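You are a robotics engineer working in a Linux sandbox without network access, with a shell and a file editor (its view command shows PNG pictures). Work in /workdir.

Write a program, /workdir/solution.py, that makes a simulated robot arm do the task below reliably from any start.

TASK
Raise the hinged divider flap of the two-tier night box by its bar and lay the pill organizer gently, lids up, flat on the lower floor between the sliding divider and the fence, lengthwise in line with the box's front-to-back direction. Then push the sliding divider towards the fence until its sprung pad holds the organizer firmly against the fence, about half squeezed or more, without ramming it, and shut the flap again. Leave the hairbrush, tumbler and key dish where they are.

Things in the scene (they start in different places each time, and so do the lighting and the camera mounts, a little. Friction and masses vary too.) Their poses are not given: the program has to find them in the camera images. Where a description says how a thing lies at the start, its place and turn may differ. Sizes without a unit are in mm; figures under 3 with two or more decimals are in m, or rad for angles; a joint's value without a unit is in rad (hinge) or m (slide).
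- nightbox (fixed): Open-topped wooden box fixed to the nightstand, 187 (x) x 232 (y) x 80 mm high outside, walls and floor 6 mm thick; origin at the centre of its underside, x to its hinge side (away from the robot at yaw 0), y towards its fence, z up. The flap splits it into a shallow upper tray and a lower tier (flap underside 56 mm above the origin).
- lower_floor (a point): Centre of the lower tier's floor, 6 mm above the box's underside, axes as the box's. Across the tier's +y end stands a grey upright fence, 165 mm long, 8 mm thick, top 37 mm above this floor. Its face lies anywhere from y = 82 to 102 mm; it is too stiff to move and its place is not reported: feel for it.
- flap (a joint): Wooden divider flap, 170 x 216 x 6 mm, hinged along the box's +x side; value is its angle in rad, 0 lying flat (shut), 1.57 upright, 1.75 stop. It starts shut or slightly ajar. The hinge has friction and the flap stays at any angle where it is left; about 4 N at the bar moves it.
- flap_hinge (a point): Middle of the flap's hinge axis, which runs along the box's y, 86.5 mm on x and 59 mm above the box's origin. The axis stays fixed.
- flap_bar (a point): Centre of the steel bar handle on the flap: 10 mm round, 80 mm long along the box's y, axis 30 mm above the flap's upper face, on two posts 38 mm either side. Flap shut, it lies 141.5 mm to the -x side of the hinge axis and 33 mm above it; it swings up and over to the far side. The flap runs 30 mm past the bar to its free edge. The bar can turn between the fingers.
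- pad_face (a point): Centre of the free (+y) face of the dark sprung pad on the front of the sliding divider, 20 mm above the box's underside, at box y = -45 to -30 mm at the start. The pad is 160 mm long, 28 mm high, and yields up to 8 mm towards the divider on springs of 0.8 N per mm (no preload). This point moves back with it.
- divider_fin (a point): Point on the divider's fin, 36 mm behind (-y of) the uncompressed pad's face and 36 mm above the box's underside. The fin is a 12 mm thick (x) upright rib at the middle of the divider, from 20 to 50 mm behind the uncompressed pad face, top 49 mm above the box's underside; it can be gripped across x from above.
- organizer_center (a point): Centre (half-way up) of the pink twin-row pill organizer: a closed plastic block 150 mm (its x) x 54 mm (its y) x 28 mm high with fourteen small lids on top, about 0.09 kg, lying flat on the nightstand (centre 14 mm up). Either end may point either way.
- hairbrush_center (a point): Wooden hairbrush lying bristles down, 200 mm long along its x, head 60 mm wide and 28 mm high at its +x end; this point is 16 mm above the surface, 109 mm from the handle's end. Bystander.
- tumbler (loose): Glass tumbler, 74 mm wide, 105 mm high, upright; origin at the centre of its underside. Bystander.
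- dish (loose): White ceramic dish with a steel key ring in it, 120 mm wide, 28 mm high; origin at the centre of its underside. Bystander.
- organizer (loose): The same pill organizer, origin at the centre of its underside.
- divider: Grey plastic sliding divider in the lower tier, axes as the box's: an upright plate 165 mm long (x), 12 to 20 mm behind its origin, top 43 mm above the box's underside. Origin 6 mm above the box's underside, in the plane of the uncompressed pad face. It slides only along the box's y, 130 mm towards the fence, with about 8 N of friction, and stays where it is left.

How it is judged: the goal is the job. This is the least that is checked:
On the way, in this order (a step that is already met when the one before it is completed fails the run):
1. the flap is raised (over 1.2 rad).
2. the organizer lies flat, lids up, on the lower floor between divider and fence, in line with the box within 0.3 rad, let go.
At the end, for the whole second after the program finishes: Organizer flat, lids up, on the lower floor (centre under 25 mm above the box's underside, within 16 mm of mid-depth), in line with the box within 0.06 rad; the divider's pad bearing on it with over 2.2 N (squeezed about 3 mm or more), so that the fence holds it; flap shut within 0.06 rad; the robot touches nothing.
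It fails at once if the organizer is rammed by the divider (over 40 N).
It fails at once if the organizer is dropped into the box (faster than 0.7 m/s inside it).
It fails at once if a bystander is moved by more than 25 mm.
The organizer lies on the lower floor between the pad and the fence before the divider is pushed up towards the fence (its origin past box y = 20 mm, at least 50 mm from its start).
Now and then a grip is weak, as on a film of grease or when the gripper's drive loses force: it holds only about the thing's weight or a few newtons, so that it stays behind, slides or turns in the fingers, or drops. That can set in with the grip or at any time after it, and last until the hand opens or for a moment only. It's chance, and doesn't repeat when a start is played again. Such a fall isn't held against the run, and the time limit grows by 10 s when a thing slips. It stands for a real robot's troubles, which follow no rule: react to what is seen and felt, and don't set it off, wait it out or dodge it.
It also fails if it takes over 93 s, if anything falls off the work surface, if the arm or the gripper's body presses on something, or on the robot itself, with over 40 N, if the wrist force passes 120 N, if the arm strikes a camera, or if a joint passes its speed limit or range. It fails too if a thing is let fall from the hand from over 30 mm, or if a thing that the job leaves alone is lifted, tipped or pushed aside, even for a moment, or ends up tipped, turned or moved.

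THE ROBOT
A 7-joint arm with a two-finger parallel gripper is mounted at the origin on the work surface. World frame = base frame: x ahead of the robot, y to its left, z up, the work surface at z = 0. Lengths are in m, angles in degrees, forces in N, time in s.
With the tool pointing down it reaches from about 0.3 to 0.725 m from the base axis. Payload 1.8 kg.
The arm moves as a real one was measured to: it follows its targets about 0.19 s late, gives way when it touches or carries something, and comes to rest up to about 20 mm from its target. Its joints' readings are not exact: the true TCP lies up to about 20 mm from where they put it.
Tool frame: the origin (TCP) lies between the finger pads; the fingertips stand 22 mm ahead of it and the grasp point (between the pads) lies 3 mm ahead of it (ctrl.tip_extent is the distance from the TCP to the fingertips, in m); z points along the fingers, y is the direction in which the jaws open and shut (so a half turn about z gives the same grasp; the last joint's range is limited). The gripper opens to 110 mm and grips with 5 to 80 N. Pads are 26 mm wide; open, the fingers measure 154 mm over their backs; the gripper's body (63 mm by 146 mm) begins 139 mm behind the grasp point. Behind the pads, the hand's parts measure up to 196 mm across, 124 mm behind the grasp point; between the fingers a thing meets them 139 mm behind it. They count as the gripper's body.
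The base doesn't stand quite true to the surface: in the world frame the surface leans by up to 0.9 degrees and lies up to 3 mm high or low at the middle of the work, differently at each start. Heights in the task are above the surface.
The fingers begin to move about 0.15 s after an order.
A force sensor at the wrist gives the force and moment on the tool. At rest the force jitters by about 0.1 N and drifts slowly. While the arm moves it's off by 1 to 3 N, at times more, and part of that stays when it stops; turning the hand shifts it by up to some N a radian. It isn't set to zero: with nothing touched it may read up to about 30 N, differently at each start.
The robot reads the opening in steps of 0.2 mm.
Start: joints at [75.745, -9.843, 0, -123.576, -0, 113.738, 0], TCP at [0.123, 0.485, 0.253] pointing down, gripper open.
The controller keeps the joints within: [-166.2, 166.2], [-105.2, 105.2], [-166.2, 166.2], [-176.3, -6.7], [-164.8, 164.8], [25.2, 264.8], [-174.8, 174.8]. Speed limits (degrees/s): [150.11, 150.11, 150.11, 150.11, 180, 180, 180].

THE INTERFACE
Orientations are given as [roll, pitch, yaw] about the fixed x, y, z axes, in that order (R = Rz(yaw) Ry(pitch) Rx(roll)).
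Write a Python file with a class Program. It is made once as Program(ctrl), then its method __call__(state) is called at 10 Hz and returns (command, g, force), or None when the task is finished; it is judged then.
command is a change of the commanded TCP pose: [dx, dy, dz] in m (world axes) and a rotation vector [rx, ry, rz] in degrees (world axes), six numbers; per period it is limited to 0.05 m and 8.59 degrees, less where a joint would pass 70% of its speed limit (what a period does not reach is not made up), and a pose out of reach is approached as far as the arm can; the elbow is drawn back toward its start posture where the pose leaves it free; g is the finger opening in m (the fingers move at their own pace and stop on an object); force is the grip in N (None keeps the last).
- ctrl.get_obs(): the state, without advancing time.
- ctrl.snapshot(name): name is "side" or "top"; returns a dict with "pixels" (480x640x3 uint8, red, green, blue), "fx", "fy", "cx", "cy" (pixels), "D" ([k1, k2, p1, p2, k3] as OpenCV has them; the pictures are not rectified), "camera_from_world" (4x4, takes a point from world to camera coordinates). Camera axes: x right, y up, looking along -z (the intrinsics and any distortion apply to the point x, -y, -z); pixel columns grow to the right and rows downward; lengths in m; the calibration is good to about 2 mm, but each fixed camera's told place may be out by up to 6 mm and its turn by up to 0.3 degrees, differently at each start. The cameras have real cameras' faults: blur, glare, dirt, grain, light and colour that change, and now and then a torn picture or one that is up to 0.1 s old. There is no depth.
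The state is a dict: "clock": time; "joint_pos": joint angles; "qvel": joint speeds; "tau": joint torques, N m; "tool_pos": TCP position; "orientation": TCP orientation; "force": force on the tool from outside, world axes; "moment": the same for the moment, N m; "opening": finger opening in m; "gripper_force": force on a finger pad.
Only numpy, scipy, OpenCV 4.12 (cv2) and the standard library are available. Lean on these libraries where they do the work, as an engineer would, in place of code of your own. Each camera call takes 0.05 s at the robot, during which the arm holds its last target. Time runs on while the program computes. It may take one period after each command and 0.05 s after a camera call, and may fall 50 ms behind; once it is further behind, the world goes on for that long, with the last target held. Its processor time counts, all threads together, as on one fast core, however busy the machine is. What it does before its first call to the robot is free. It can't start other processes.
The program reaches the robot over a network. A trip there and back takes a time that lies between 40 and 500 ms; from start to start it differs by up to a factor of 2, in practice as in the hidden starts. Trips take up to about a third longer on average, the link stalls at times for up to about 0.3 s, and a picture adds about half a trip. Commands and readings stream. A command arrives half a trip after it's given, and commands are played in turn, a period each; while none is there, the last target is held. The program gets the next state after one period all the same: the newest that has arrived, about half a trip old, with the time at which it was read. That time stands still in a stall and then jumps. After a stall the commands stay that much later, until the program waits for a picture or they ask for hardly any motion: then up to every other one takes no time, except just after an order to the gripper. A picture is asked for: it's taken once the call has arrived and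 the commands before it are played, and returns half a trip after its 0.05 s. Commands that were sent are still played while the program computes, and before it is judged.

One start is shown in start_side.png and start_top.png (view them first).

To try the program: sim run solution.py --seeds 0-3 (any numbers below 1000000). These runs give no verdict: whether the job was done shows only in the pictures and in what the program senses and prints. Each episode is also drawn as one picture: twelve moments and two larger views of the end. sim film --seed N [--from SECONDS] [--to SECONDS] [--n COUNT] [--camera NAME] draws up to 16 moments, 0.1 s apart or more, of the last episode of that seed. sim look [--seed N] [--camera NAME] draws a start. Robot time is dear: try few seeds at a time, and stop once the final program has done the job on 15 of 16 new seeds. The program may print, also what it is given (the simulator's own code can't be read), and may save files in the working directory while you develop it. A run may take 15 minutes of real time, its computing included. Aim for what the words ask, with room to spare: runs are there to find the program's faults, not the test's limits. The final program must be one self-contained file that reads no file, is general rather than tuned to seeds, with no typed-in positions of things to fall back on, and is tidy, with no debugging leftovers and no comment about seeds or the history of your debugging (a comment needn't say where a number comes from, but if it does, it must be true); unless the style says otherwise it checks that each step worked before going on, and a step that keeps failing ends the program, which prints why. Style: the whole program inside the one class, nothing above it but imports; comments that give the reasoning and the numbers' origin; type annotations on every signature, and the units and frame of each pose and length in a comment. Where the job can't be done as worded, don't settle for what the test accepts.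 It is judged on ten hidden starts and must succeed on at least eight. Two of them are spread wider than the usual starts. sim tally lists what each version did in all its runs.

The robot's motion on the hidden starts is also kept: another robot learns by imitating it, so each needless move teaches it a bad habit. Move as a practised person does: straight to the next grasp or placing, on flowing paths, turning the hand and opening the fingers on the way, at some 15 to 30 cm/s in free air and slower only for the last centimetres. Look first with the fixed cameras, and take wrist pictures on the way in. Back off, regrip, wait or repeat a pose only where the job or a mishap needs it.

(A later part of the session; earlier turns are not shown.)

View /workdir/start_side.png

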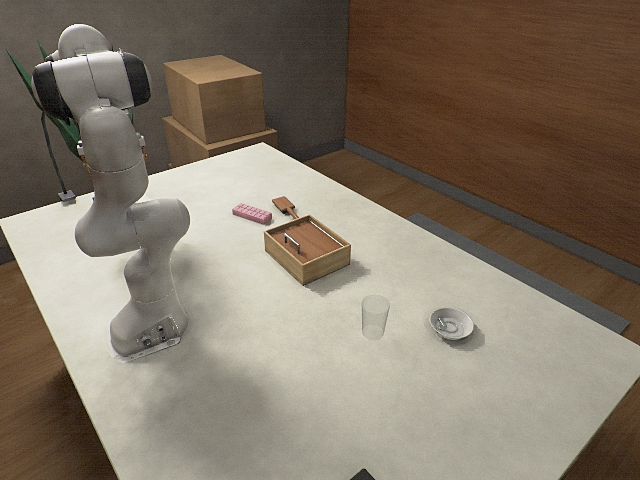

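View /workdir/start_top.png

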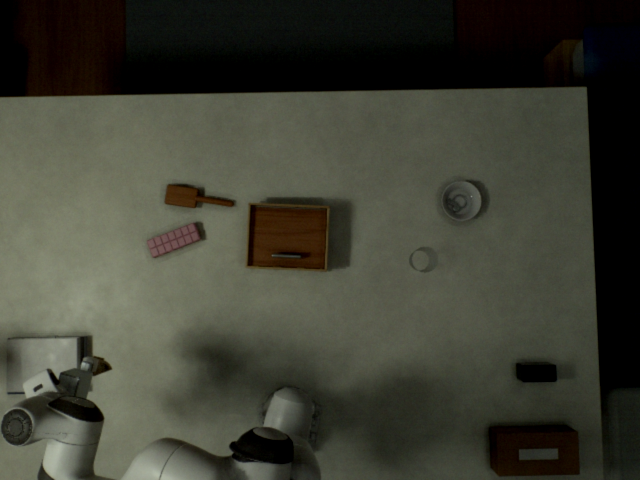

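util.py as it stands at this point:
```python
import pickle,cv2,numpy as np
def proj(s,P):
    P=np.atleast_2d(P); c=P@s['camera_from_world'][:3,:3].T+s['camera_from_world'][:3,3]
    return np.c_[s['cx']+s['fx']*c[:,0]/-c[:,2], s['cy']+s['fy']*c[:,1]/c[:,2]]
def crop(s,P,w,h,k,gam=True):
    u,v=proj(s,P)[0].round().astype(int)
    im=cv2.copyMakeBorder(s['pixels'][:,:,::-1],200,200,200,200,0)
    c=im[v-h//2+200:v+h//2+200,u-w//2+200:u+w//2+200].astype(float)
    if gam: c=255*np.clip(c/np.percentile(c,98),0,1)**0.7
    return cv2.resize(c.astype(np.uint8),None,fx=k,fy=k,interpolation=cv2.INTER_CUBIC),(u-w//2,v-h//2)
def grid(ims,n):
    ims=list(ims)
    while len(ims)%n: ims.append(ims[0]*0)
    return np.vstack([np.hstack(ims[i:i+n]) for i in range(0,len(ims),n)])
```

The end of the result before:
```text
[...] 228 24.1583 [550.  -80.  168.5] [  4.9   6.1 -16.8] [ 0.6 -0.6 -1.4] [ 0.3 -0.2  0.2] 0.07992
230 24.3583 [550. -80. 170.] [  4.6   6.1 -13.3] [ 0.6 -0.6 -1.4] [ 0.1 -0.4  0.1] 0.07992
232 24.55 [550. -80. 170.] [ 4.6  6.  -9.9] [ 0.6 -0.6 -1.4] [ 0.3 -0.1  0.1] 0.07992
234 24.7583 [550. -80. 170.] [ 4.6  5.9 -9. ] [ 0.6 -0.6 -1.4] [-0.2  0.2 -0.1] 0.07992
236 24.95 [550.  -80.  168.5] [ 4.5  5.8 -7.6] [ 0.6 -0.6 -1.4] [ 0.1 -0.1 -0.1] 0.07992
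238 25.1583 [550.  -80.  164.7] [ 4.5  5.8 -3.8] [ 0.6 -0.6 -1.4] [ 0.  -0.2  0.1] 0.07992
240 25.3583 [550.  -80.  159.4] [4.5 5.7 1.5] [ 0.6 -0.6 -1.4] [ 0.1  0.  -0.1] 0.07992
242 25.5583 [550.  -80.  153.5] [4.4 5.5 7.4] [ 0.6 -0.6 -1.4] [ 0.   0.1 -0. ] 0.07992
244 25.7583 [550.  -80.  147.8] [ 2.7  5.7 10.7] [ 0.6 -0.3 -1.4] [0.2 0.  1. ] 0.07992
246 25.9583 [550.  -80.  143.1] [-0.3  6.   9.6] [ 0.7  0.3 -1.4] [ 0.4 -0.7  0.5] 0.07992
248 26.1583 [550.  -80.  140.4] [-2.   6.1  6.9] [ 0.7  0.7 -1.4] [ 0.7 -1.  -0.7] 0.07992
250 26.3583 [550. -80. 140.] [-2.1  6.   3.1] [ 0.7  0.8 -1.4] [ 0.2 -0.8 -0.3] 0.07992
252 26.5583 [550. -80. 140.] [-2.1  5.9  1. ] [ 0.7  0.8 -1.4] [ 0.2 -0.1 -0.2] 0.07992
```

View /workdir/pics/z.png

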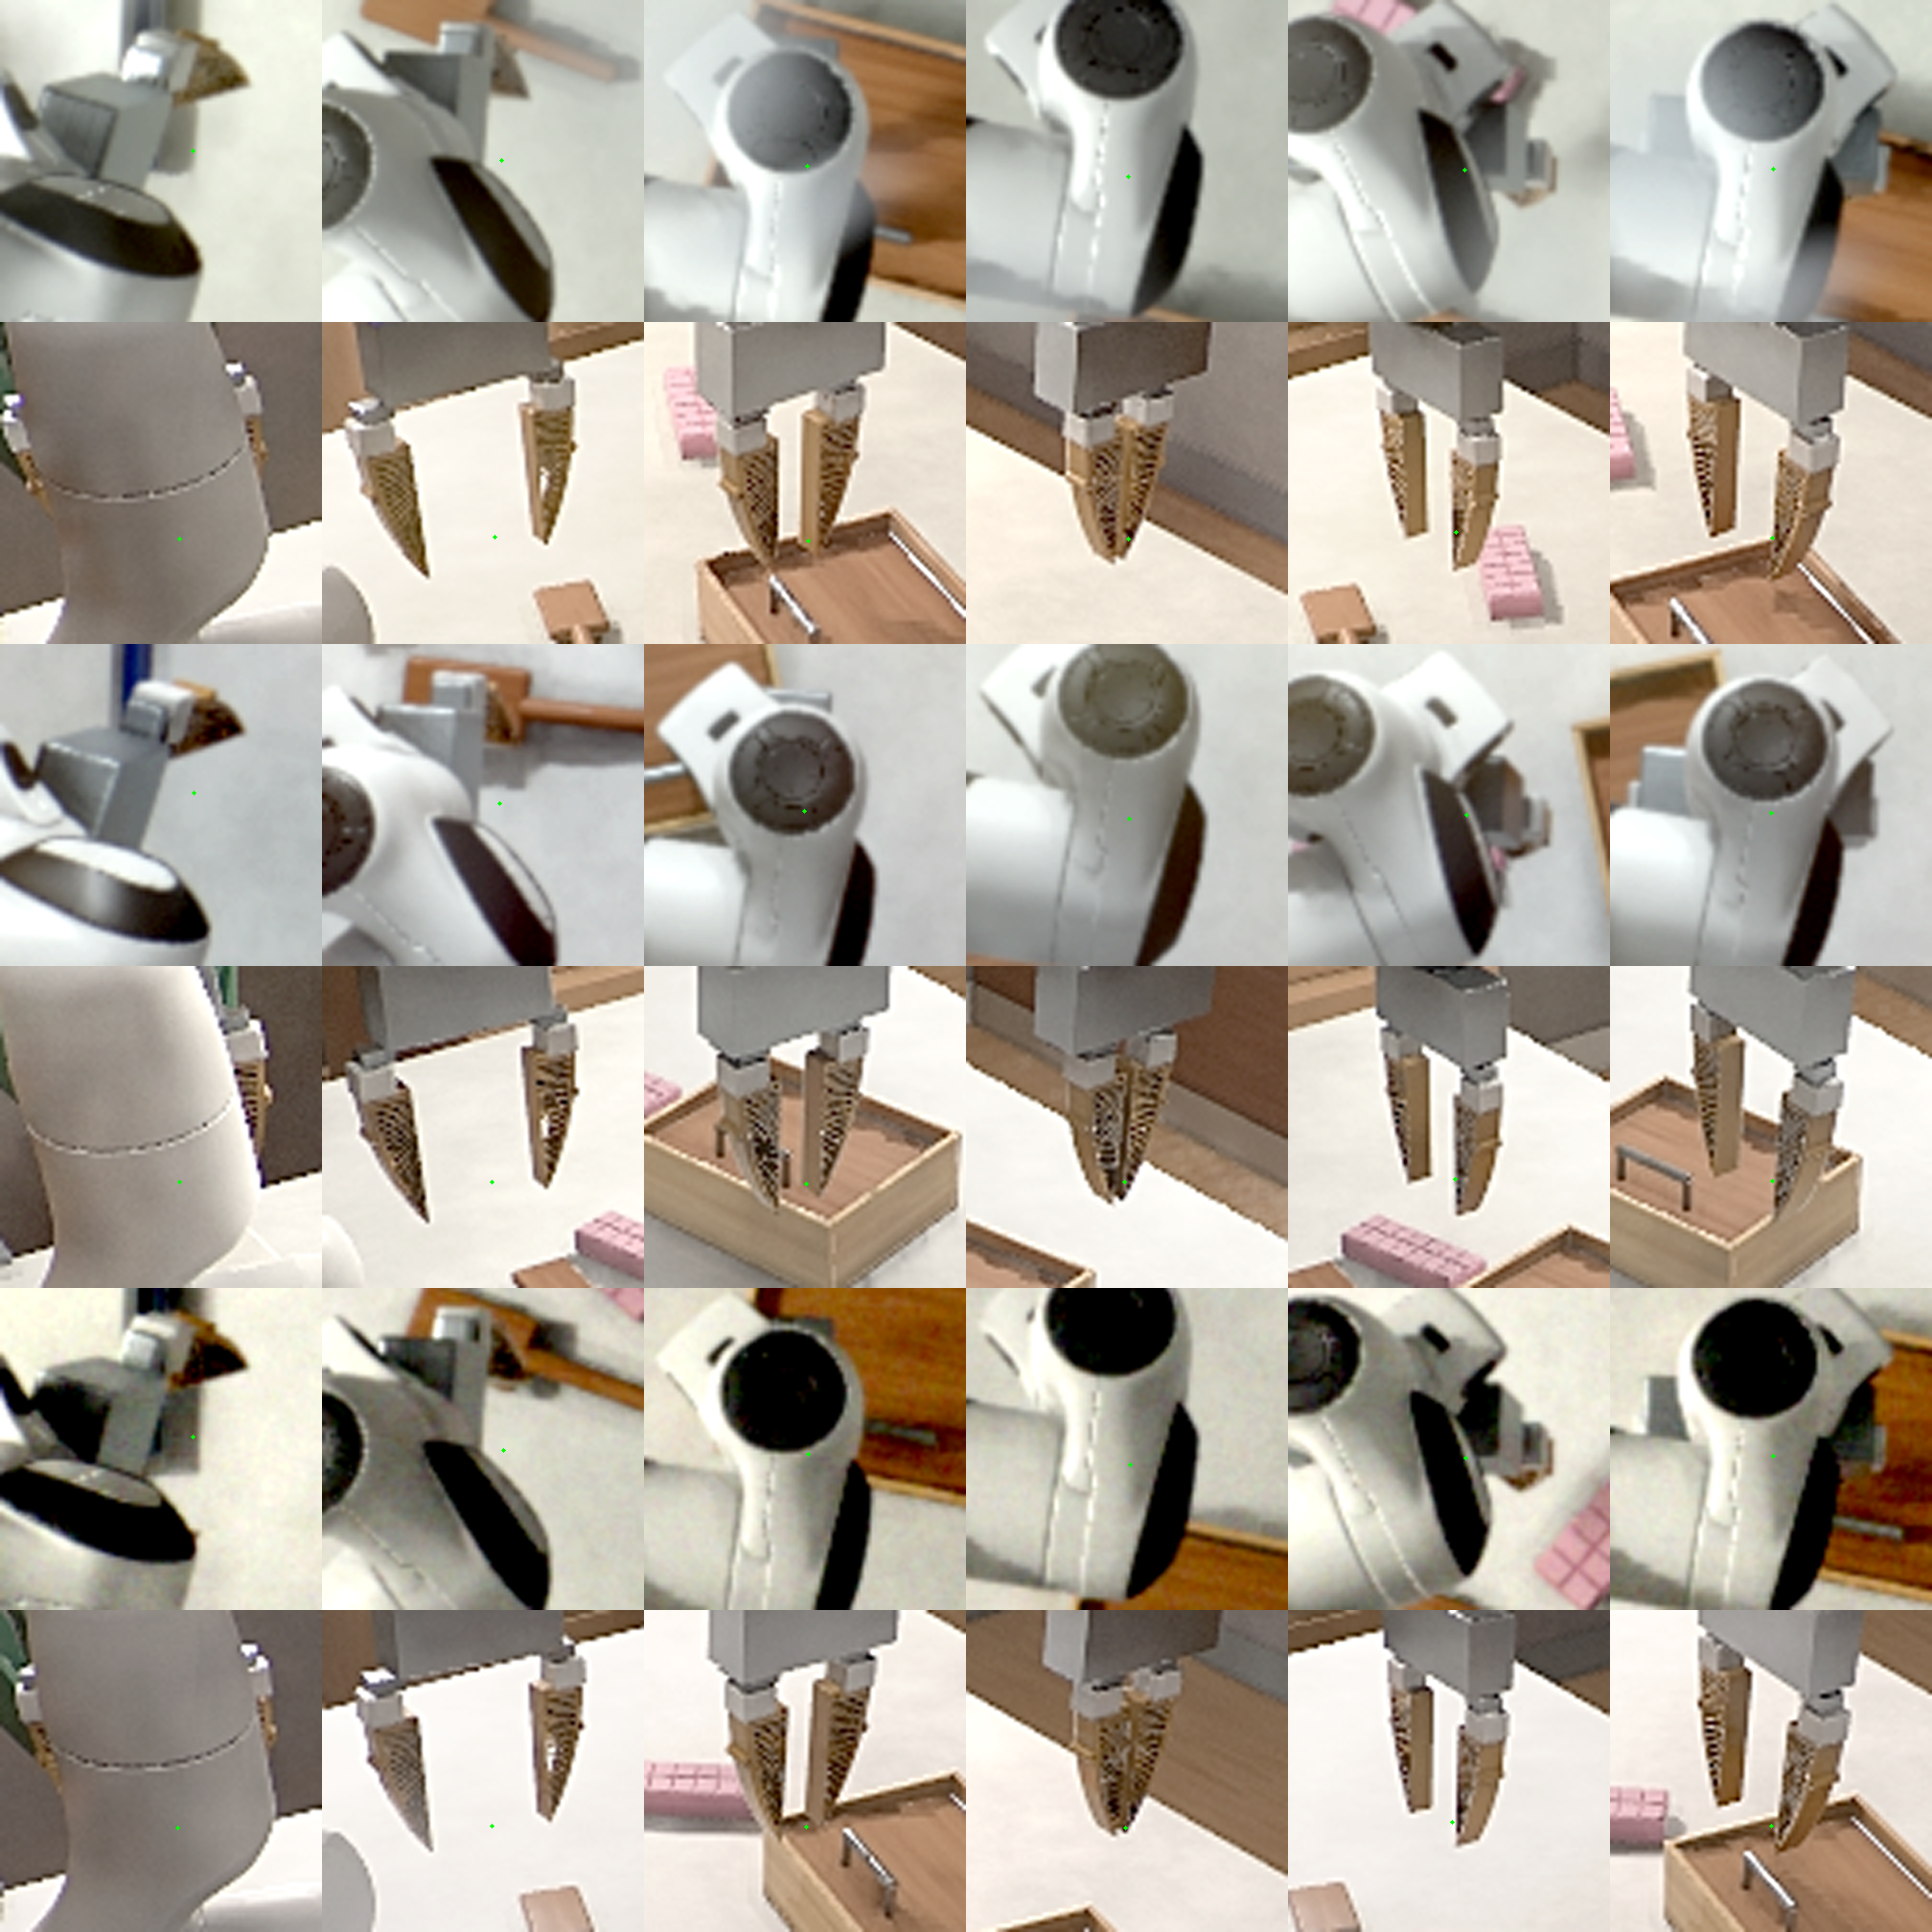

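```bash
cd /workdir; cat >> util.py <<'E'
from scipy.spatial.transform import Rotation as Ro
DH=[(0,.333,0),(0,0,-90),(0,.316,90),(.0825,0,90),(-.0825,.384,-90),(0,0,90),(.088,0,90)]
def frames(q):
    T=np.eye(4);o=[]
    for (a,d,al),t in zip(DH,np.radians(q)):
        ca,sa,c,s=np.cos(np.radians(al)),np.sin(np.radians(al)),np.cos(t),np.sin(t)
        T=T@np.array([[c,-s,0,a],[s*ca,c*ca,-sa,-sa*d],[s*sa,c*sa,ca,ca*d],[0,0,0,1]]);o.append(T)
    return o
def pose(st):
    T=np.eye(4);T[:3,:3]=Ro.from_euler('xyz',st['orientation'],degrees=True).as_matrix();T[:3,3]=st['tool_pos'];return T
def jac(st):
    return np.array([np.r_[np.cross(F[:3,2],st['tool_pos']-F[:3,3]),F[:3,2]] for F in frames(st['joint_pos'])]).T
E
cat > a2.py <<'E'
from util import *
np.set_printoptions(precision=4,suppress=True,linewidth=200)
ims=[]
for f in ('9529624','10406974','6310353'):
    log,pics=pickle.load(open(f'data/e1_{f}.pkl','rb'))
    for p in pics[::3]:
        print((np.linalg.inv(frames(p['st']['joint_pos'])[-1])@pose(p['st']))[:3].ravel(),p['st']['joint_pos'])
    A=[];b=[]
    for i in range(3,len(log)):
        st=log[i][0]; q=log[i-1][1]
        if np.linalg.norm(log[i-1][1][:3]-log[i-2][1][:3])<.002 or st['clock']-log[i-3][0]['clock']>.33: continue
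        J=jac(st); v=np.radians(st['qvel'])
        if np.linalg.norm(J[:3]@v)<.02: continue
        e=np.r_[q[:3]-st['tool_pos'],(Ro.from_euler('xyz',[180,0,q[3]],degrees=True)*Ro.from_euler('xyz',st['orientation'],degrees=True).inv()).as_rotvec()]
        W=np.array([1,1,1,.3,.3,.3])[:,None]
        dv=np.r_[(log[i-1][1]-log[i-2][1])[:3],0,0,np.radians(log[i-1][1][3]-log[i-2][1][3])]*10
        A.append(W*np.c_[J*np.tanh(v/.015),J@v,dv,np.eye(6)[:,2]]);b.append(W[:,0]*e)
    A=np.vstack(A);b=np.hstack(b);x=np.linalg.lstsq(A,b)[0];print(np.degrees(x[:7]),x[7:],(A@x-b).reshape(-1,6).std(0))
    for k in (1,4):
        p=pics[k];ims.append(crop(p['side'],p['st']['tool_pos']+[0,0,.11],90,110,7)[0])
cv2.imwrite('pics/z.png',grid(ims[::2]+ims[1::2],3))
E
python3 a2.py
```

View /workdir/pics/z.png

```text
[ 1.     -0.     -0.     -0.      0.      1.     -0.     -0.      0.      0.      1.      0.3263] [  75.7451   -9.6479    0.0002 -123.6169   -0.0001  113.7509    0.    ]
[ 1.     -0.      0.      0.      0.      1.      0.      0.     -0.     -0.      1.      0.3263] [ -0.9153  24.3155  -6.8834 -87.6895   3.2717 112.2669 -97.8318]
[-0.1379  0.5685 -0.1752  0.5546  0.599   0.6414  0.8837] [0.092  0.1582 0.0037] [0.0048 0.003  0.0024 0.0032 0.0028 0.0031]
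[ 1.      0.     -0.     -0.      0.      1.     -0.     -0.      0.      0.      1.      0.3263] [  75.745    -9.6453    0.     -123.6155   -0.0001  113.7508    0.    ]
[ 1.     -0.      0.      0.      0.      1.      0.      0.     -0.     -0.      1.      0.3263] [ -0.9077  24.3165  -6.8923 -87.688    3.2719 112.2655 -97.8322]
[-0.0917  0.5857 -0.1458  0.5881  0.6737  0.648   0.9078] [0.0883 0.1559 0.0037] [0.0049 0.0029 0.0024 0.0032 0.0029 0.0031]
[ 1.     -0.     -0.     -0.      0.      1.     -0.     -0.      0.      0.      1.      0.3263] [  75.7451   -9.6484   -0.0001 -123.6172   -0.0001  113.7509   -0.    ]
[ 1.     -0.      0.      0.      0.      1.     -0.      0.     -0.      0.      1.      0.3263] [ -0.9362  24.3152  -6.8615 -87.6884   3.2717 112.267  -97.8314]
[-0.0897  0.6397 -0.1272  0.6249  0.6745  0.6332  0.9323] [0.097  0.1648 0.0038] [0.0049 0.0031 0.0024 0.0032 0.003  0.0032]
```

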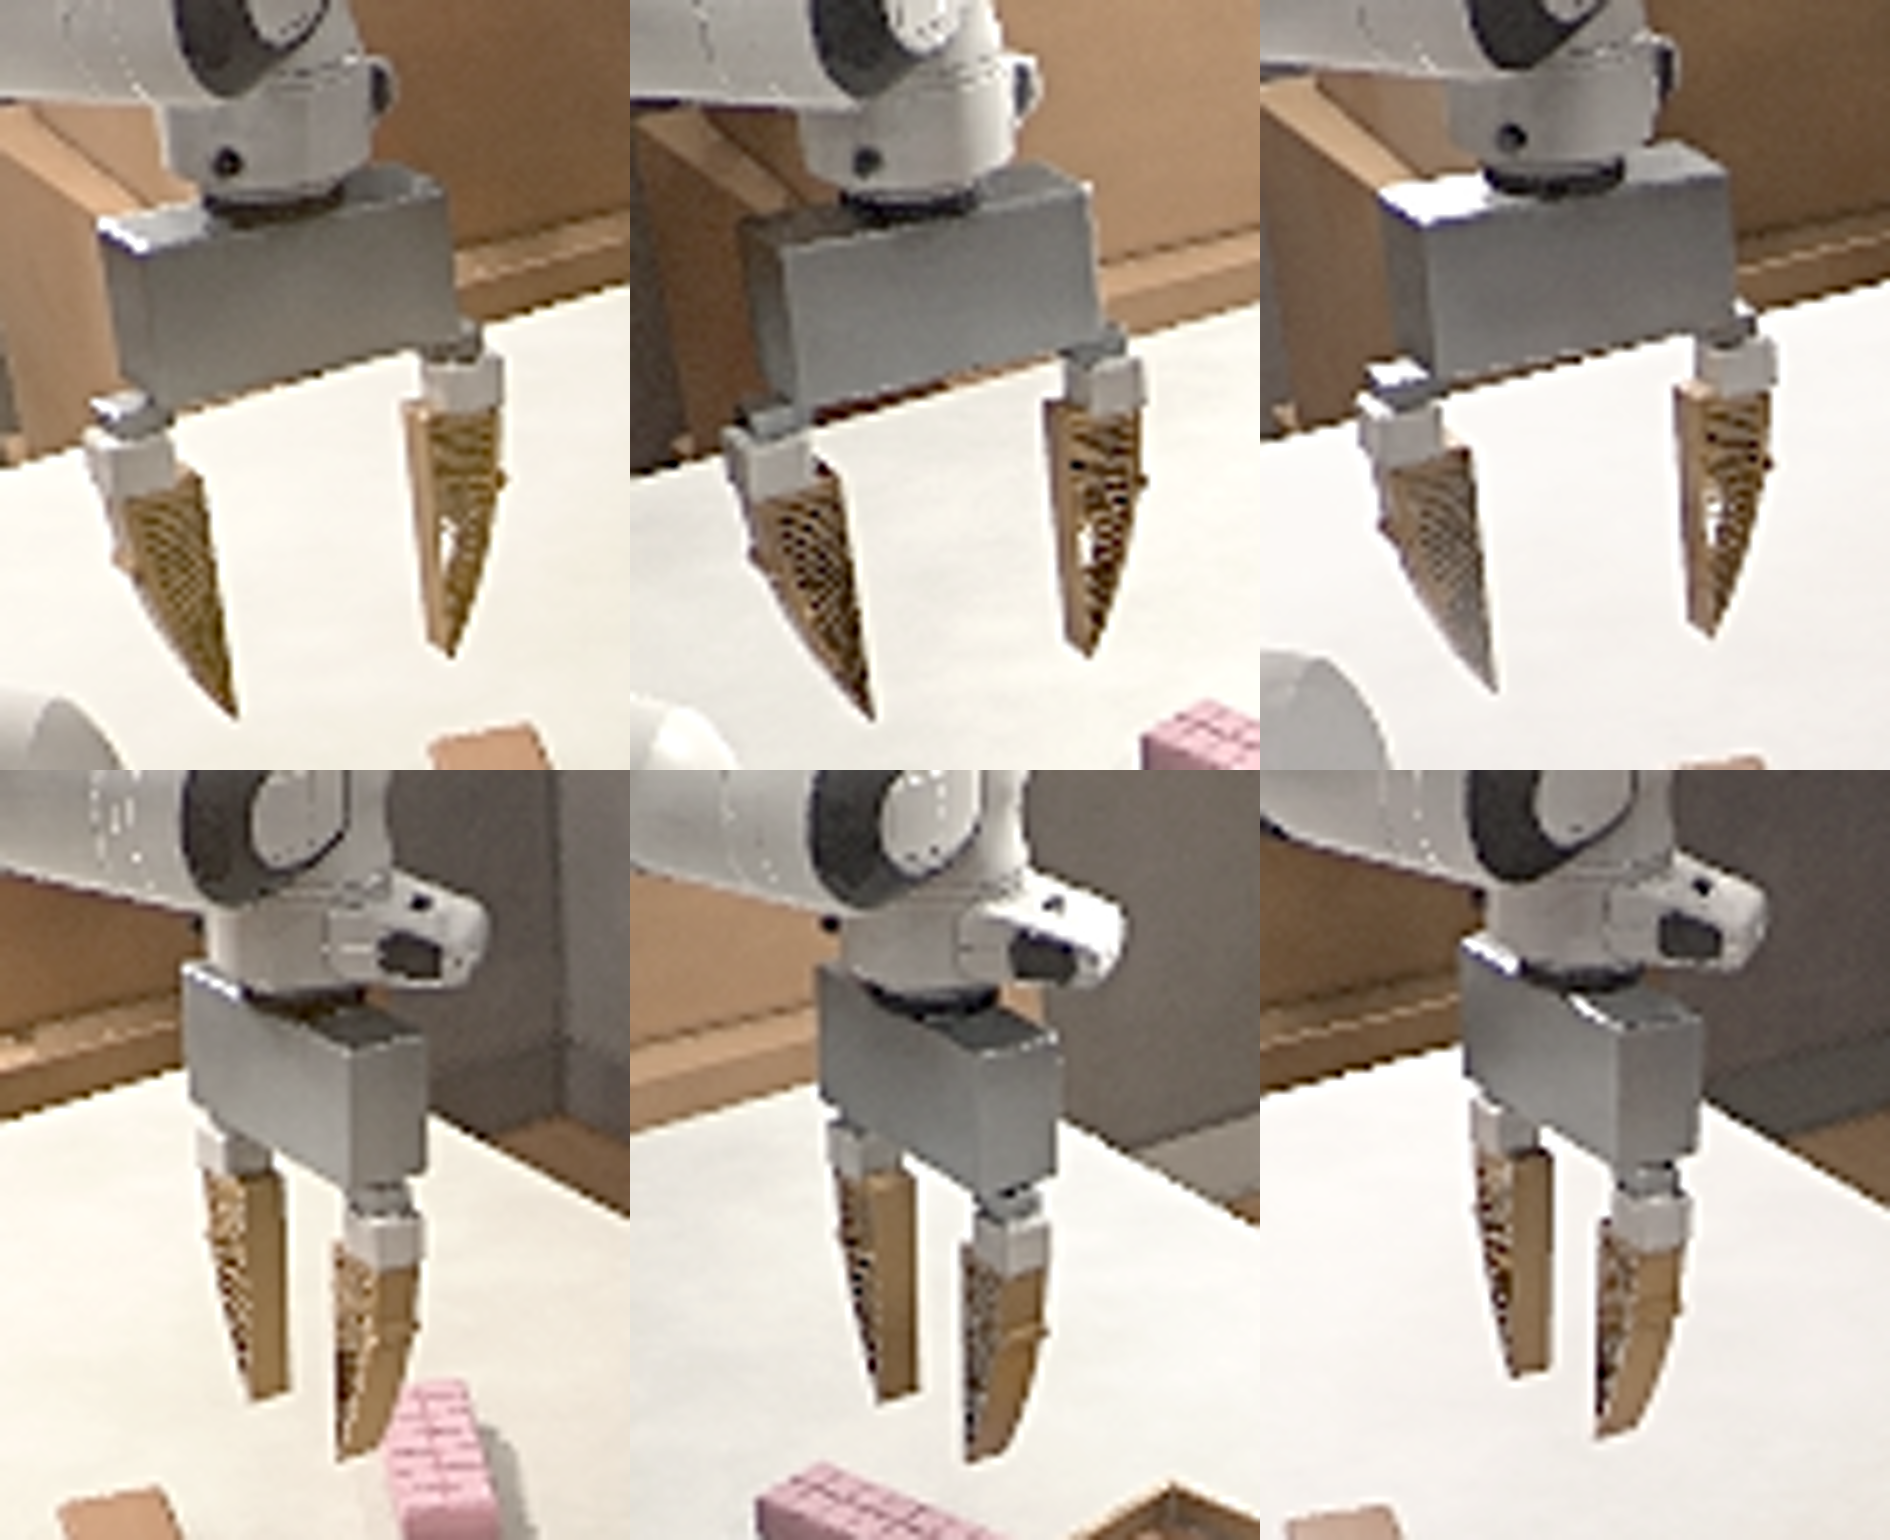

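```bash
cd /workdir; cat > solution.py <<'E'
from collections import deque
from itertools import product
from typing import Any, Callable, Generator, Optional, Sequence

import cv2
import numpy as np
from scipy.ndimage import map_coordinates
from scipy.spatial.transform import Rotation


class Program:
    """Opens the night box, lays the pill organizer in it, clamps it and shuts the box.

    Lengths are in m, angles in rad, forces in N. A "pose" is [x, y, z, roll, pitch, yaw],
    a "frame" the same as a 4x4 matrix; both are in the world frame unless a comment says
    otherwise. The hand's pose is that of the TCP, with roll = pitch = 0 pointing down.
    """

    PERIOD = 0.1
    # Modified Denavit-Hartenberg rows (a m, d m, alpha in quarter turns) of the Franka arm.
    DH = ((0, .333, 0), (0, 0, -1), (0, .316, 1), (.0825, 0, 1), (-.0825, .384, -1), (0, 0, 1), (.088, .3263, 1))
    DEAD_BAND = np.radians([.3, .5, .3, .5, .5, .55, .75])
    LAG = 3

    JOINTS, TABLE, BOX, ORGANIZER = slice(0, 7), slice(7, 10), slice(10, 13), slice(13, 19)
    CAMERA = {"top": slice(19, 25), "side": slice(25, 31)}

    BOX_SIZE = (.187, .232, .080)
    ORGANIZER_SIZE = (.150, .054, .028)
    FLOOR = .006
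    HINGE = np.array([.0865, 0, .059])
    BAR = np.array([-.1415, 0, .033])
    OPEN = 1.68

    FINGER = ((-.022, .008, .002), (.005, .0095, .018), (.045, .0115, .033), (.09, .013, .04))
    BODY = (.05, .146, .136, .2085)
    CAP = (.376, .034)

    class Failed(Exception):
        """A step that cannot be done; its text says why."""

    def __init__(self, ctrl: Any) -> None:
        self.ctrl = ctrl
        self.x = np.zeros(31)
        camera = [.003] * 3 + [.0025] * 3
        self.cov = np.diag(np.square([.008] * 7 + [.002, .008, .008] + [.03, .03, .1] + [.1] * 6 + camera * 2))
        self.flap = 0.0
        self.steps = self._run()

    # ------------------------------------------------------------------ geometry

    @staticmethod
    def _frame(pose: Sequence[float]) -> np.ndarray:
        frame = np.eye(4)
        frame[:3, :3] = Rotation.from_euler("xyz", pose[3:]).as_matrix()
        frame[:3, 3] = pose[:3]
        return frame

    @staticmethod
    def _pose(frame: np.ndarray) -> np.ndarray:
        return np.r_[frame[:3, 3], Rotation.from_matrix(frame[:3, :3]).as_euler("xyz")]

    @staticmethod
    def _apply(frame: np.ndarray, points: Sequence) -> np.ndarray:
        return np.asarray(points) @ frame[:3, :3].T + frame[:3, 3]

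    @staticmethod
    def _cuboid(size: Sequence[float], centre: Sequence[float] = (0, 0, 0)) -> np.ndarray:
        return np.array(list(product((-.5, .5), repeat=3))) * size + centre

    def _links(self, x: np.ndarray) -> np.ndarray:
        frame, frames = np.eye(4), []
        for (a, d, sa), q in zip(self.DH, np.radians(self.state["joint_pos"]) + x[self.JOINTS]):
            c, s, ca = np.cos(q), np.sin(q), 1 - abs(sa)
            frame = frame @ [[c, -s, 0, a], [s * ca, c * ca, -sa, -sa * d], [s * sa, c * sa, ca, ca * d], [0, 0, 0, 1]]
            frames.append(frame)
        return np.array(frames)

    def _hand(self, x: np.ndarray) -> np.ndarray:
        return self._links(x)[-1] * [1, -1, -1, 1]

    def _table(self, x: np.ndarray) -> np.ndarray:
        height, roll, pitch = x[self.TABLE]
        return self._frame([0, 0, height + .55 * pitch, roll, pitch, 0])

    def _box(self, x: np.ndarray) -> np.ndarray:
        bx, by, yaw = x[self.BOX]
        return self._table(x) @ self._frame([bx, by, 0, 0, 0, yaw])

    def _lying(self, x: np.ndarray) -> np.ndarray:
        return self._table(x) @ self._frame(x[self.ORGANIZER])

    def _held(self, x: np.ndarray) -> np.ndarray:
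        return self._hand(x) @ self._frame(x[self.ORGANIZER])

    def _flap_frame(self, angle: float) -> np.ndarray:
        return self._frame([*self.HINGE, 0, angle, 0])

    def _box_solid(self) -> np.ndarray:
        return self._cuboid(self.BOX_SIZE, (0, 0, self.BOX_SIZE[2] / 2))

    def _hand_solids(self) -> list[np.ndarray]:
        half = self.state["opening"] / 2
        finger = np.array([(side * width, half + back, z) for z, width, thickness in self.FINGER
                           for side in (-1, 1) for back in (0, thickness)])
        depth, width, low, high = self.BODY
        return [finger, finger * [1, -1, 1], self._cuboid((depth, width, high - low), (0, 0, (low + high) / 2))]

    # ------------------------------------------------------------------ sight

    def _shoot(self, name: str) -> dict:
        shot = dict(self.ctrl.snapshot(name), name=name)
        shot["K"] = np.array([[shot["fx"], 0, shot["cx"]], [0, shot["fy"], shot["cy"]], [0, 0, 1]])
        reach = [(.25, -.5, 0), (.85, -.5, 0), (.85, .55, 0), (.25, .55, 0)]
        shot["area"] = self._mask(shot, np.array(reach))
        image = shot["pixels"].astype(np.float32)
        shot["image"] = image / np.maximum(np.median(image[shot["area"]][::7], axis=0), 1)
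        return shot

    def _camera(self, shot: dict, x: np.ndarray) -> np.ndarray:
        return np.diag([1, -1, -1, 1]) @ self._frame(x[self.CAMERA[shot["name"]]]) @ shot["camera_from_world"]

    def _project(self, shot: dict, points: np.ndarray, x: Optional[np.ndarray] = None) -> np.ndarray:
        local = self._apply(self._camera(shot, self.x if x is None else x), points)
        return cv2.projectPoints(local, np.zeros(3), np.zeros(3), shot["K"], shot["D"])[0][:, 0]

    def _unproject(self, shot: dict, pixels: np.ndarray, height: float) -> np.ndarray:
        camera = np.linalg.inv(self._camera(shot, self.x) @ self._table(self.x))
        rays = cv2.undistortPoints(np.float64(pixels).reshape(-1, 1, 2), shot["K"], shot["D"])[:, 0]
        rays = np.c_[rays, np.ones(len(rays))] @ camera[:3, :3].T
        return (camera[:3, 3] + rays * (height - camera[2, 3]) / rays[:, 2:])[:, :2]

    def _mask(self, shot: dict, solid: np.ndarray) -> np.ndarray:
        mask = np.zeros(shot["pixels"].shape[:2], np.uint8)
        cv2.fillConvexPoly(mask, cv2.convexHull(np.int32(self._project(shot, solid).round())), 1)
        return mask > 0

    def _outline(self, shot: dict, frame: np.ndarray, solids: list[np.ndarray],
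                 covers: Sequence[np.ndarray] = ()) -> tuple[np.ndarray, np.ndarray]:
        pixels = [np.float32(self._project(shot, s)) for s in [self._apply(frame, s) for s in solids] + list(covers)]
        hulls = [cv2.convexHull(p, returnPoints=False)[:, 0] for p in pixels]
        rings = [p[hull] for p, hull in zip(pixels, hulls)]
        points, normals = [], []
        for k, solid in enumerate(solids):
            for i, j in zip(hulls[k], np.roll(hulls[k], -1)):
                along = pixels[k][j] - pixels[k][i]
                length = np.hypot(*along)
                count = round(length / 2)
                for t in (np.arange(count) + .5) / max(count, 1):
                    pixel = (pixels[k][i] + t * along).tolist()
                    if all(cv2.pointPolygonTest(ring, pixel, True) < -1.5 for ring in rings[:k] + rings[k + 1:]):
                        points.append(solid[i] + t * (solid[j] - solid[i]))
                        normals.append((along[1] / length, -along[0] / length))
        return np.reshape(points, (-1, 3)), np.reshape(normals, (-1, 2))

    @staticmethod
    def _contrast(image: np.ndarray, pixels: np.ndarray, normals: np.ndarray) -> np.ndarray:
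        inner, outer = (cv2.remap(image, np.float32(pixels + side * normals), None, cv2.INTER_LINEAR,
                                  borderMode=cv2.BORDER_REPLICATE) for side in (-.8, .8))
        return np.maximum(inner - outer, 0) if image.ndim == 2 else np.linalg.norm(inner - outer, axis=2)

    @staticmethod
    def _tint(shot: dict, kind: str) -> np.ndarray:
        image = cv2.GaussianBlur(shot["image"], (0, 0), .7)
        if kind == "any":
            return np.sqrt(image)
        return image @ np.float32({"wood": (1, 0, -1), "pink": (1, -1.5, .5), "dark": (-.3, -.4, -.3)}[kind])

    def _sight(self, shot: dict, body: Callable[[np.ndarray], np.ndarray], solids: list[np.ndarray], kind: str,
               search: int, covers: Sequence[np.ndarray] = ()) -> bool:
        points, normals = self._outline(shot, body(self.x), solids, covers)
        if len(points) < 15:
            return False

        def seen(x: np.ndarray) -> np.ndarray:
            return self._project(shot, self._apply(body(x), points), x)

        image, pixels = self._tint(shot, kind), seen(self.x)
        shifts = np.array(list(product(range(-search, search + 1), repeat=2)))
        shift = shifts[np.sqrt(self._contrast(image, pixels + shifts[:, None], normals)).mean(axis=1).argmax()]
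        across = np.linspace(-2.5, 2.5, 21)
        profile = self._contrast(image, pixels + shift + across[:, None, None] * normals, normals)
        peak = profile.max(axis=0)
        crest = np.maximum(profile - .7 * peak, 0) + 1e-9
        offset = across @ crest / crest.sum(axis=0) + normals @ shift
        found = (peak > max(.25 * np.median(peak), .015)) & (abs(across[profile.argmax(axis=0)]) < 2.5)

        size = len(self.x)
        slopes = [((seen(self.x + 1e-5 * unit) - pixels) * normals).sum(axis=1) / 1e-5 for unit in np.eye(size)]
        model = np.c_[np.transpose(slopes), normals, np.ones(len(points))]
        prior = np.diag(np.r_[np.zeros(size), np.array([.25, .25, .5]) ** -2])
        prior[:size, :size] = np.linalg.inv(self.cov)
        residual = offset - normals @ shift
        for _ in range(6):
            weight = found / (.6 ** 2 + residual ** 2 * 2)
            cov = np.linalg.inv(prior + model.T * weight @ model)
            change = cov @ (model.T * weight @ offset)
            residual = offset - model @ change
        share, surprise = np.mean(found & (abs(residual) < .8)), change @ prior @ change
        self._note(shot, kind, pixels + normals * offset[:, None], found & (abs(residual) < .8), share, surprise, change, shift, residual, points)
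        if share < .5 or surprise > 40:
            return False
        self.x, self.cov = self.x + change[:size], cov[:size, :size]
        return True

    def _note(self, *a: Any) -> None:
        pass

    def _blob(self, shot: dict, mask: np.ndarray, size: Sequence[float], height: float) -> Optional[np.ndarray]:
        mask = cv2.morphologyEx(np.uint8(mask & shot["area"]), cv2.MORPH_CLOSE, np.ones((3, 3)))
        cv2.drawContours(mask, cv2.findContours(mask, cv2.RETR_EXTERNAL, cv2.CHAIN_APPROX_SIMPLE)[0], -1, 1, -1)
        mask = cv2.morphologyEx(mask, cv2.MORPH_OPEN, cv2.getStructuringElement(cv2.MORPH_ELLIPSE, (11, 11)))
        best, least = None, .3
        for contour in cv2.findContours(mask, cv2.RETR_EXTERNAL, cv2.CHAIN_APPROX_SIMPLE)[0]:
            centre, sides, angle = cv2.minAreaRect(np.float32(self._unproject(shot, contour, height)))
            if (sides[0] > sides[1]) != (size[0] > size[1]):
                sides, angle = sides[::-1], angle + 90
            misfit = np.abs(np.divide(sides, size[:2]) - 1).max()
            if misfit < least:
                best, least = np.r_[centre, np.radians((angle + 90) % 180 - 90), misfit], misfit
        return best

    def _rectangle(self, shot: dict, kind: str, size: Sequence[float], height: float) -> Optional[np.ndarray]:
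        shade = cv2.GaussianBlur(self._tint(shot, kind) / (shot["image"].mean(axis=2) + .15), (0, 0), .8)
        blobs = [self._blob(shot, shade > level, size, height) for level in (.1, .16, .25, .4, .6)]
        blobs = [blob for blob in blobs if blob is not None]
        return min(blobs, key=lambda blob: blob[3])[:3] if blobs else None

    def _assume(self, part: slice, value: Sequence[float], spread: Sequence[float]) -> None:
        self.x[part] = value
        self.cov[part, :] = self.cov[:, part] = 0
        self.cov[part, part] = np.diag(np.square(spread))

    def _find_box(self, top: dict, side: dict) -> bool:
        place = self._rectangle(top, "wood", self.BOX_SIZE, self.BOX_SIZE[2])
        if place is None:
            return False
        self._assume(self.BOX, place, (.03, .03, .1))
        return (self._sight(top, self._box, [self._box_solid()], "wood", 4)
                and self._sight(side, self._box, [self._box_solid()], "wood", 10))

    def _find_organizer(self, top: dict, side: dict) -> bool:
        height = self.ORGANIZER_SIZE[2]
        place = self._rectangle(top, "pink", self.ORGANIZER_SIZE, height)
        if place is None:
            return False
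        self._assume(self.ORGANIZER, (*place[:2], height / 2, 0, 0, place[2]), (.03, .03, .0005, .002, .002, .1))
        solids, covers = [self._cuboid(self.ORGANIZER_SIZE)], [self._apply(self._box(self.x), self._box_solid())]
        if not self._sight(top, self._lying, solids, "pink", 4, covers):
            return False
        self._sight(side, self._lying, solids, "pink", 4, covers)
        return True

    def _find_cap(self, top: dict) -> bool:
        height, radius = self.CAP
        turn = np.linspace(0, 2 * np.pi, 40, endpoint=False)
        ring = np.c_[radius * np.cos(turn), radius * np.sin(turn), np.full(len(turn), height)]
        return self._sight(top, self._hand, [ring], "dark", 15)

    def _find_hand(self, top: dict, side: dict) -> bool:
        cap = self._find_cap(top)
        return self._sight(side, self._hand, self._hand_solids(), "any", 10) and cap
E
cat > off.py <<'E'
from util import *
from solution import Program
import time
np.set_printoptions(precision=1,suppress=True,linewidth=200)
class C:
    def snapshot(s,n): return s.p[n]
class P(Program):
    ims=[]; quiet=False
    def _note(s,shot,kind,px,ok,share,sur,ch,shift,res,pts):
        s.last=(share,sur,ch,res,ok,pts)
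        if s.quiet: return
        print('   ',shot['name'],kind,'share %.2f sur %.1f'%(share,sur),'infl %.2f'%ch[-1],shift)
        o=(px.min(0)+px.max(0))//2-55; k=3
        im=cv2.warpAffine((np.clip(shot['image'][:,:,::-1]*.8,0,1)**.7*255).astype(np.uint8),np.array([[k,0,-o[0]*k],[0,k,-o[1]*k]]),(110*k,110*k),flags=cv2.INTER_CUBIC)
        for p,g in zip(px,ok): cv2.circle(im,tuple(((p-o)*k).round().astype(int)),1,(0,255,0) if g else (0,0,255),-1)
        P.ims.append(im)
    def load(s,p):
        s.ctrl.p=p; s.state=p['st']; return s._shoot('top'),s._shoot('side')
if __name__=='__main__':
  for f in ('9529624','10406974','6310353'):
    log,pics=pickle.load(open(f'data/e1_{f}.pkl','rb'))
    p=P(C()); t=time.process_time(); sh=p.load(pics[0]); print(p._find_box(*sh),p._find_organizer(*sh),p._find_cap(sh[0]),time.process_time()-t)
    for k in (5,4,1,2,3):
        sh=p.load(pics[k]); rel=lambda:p._pose(np.linalg.inv(p._box(p.x))@p._hand(p.x))*1e3
        a=rel(); print(p._find_hand(*sh),rel()-a,p.x[:10]*1e3)
  cv2.imwrite('pics/z.png',grid(P.ims[:30],6))
E
python3 off.py
```

View /workdir/pics/z.png

```text
Traceback (most recent call last):
  File "/workdir/off.py", line 22, in <module>
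    p=P(C()); t=time.process_time(); sh=p.load(pics[0]); print(p._find_box(*sh),p._find_organizer(*sh),p._find_cap(sh[0]),time.process_time()-t)
  File "/workdir/solution.py", line 48, in __init__
    self.steps = self._run()
                 ^^^^^^^^^
AttributeError: 'P' object has no attribute '_run'
```

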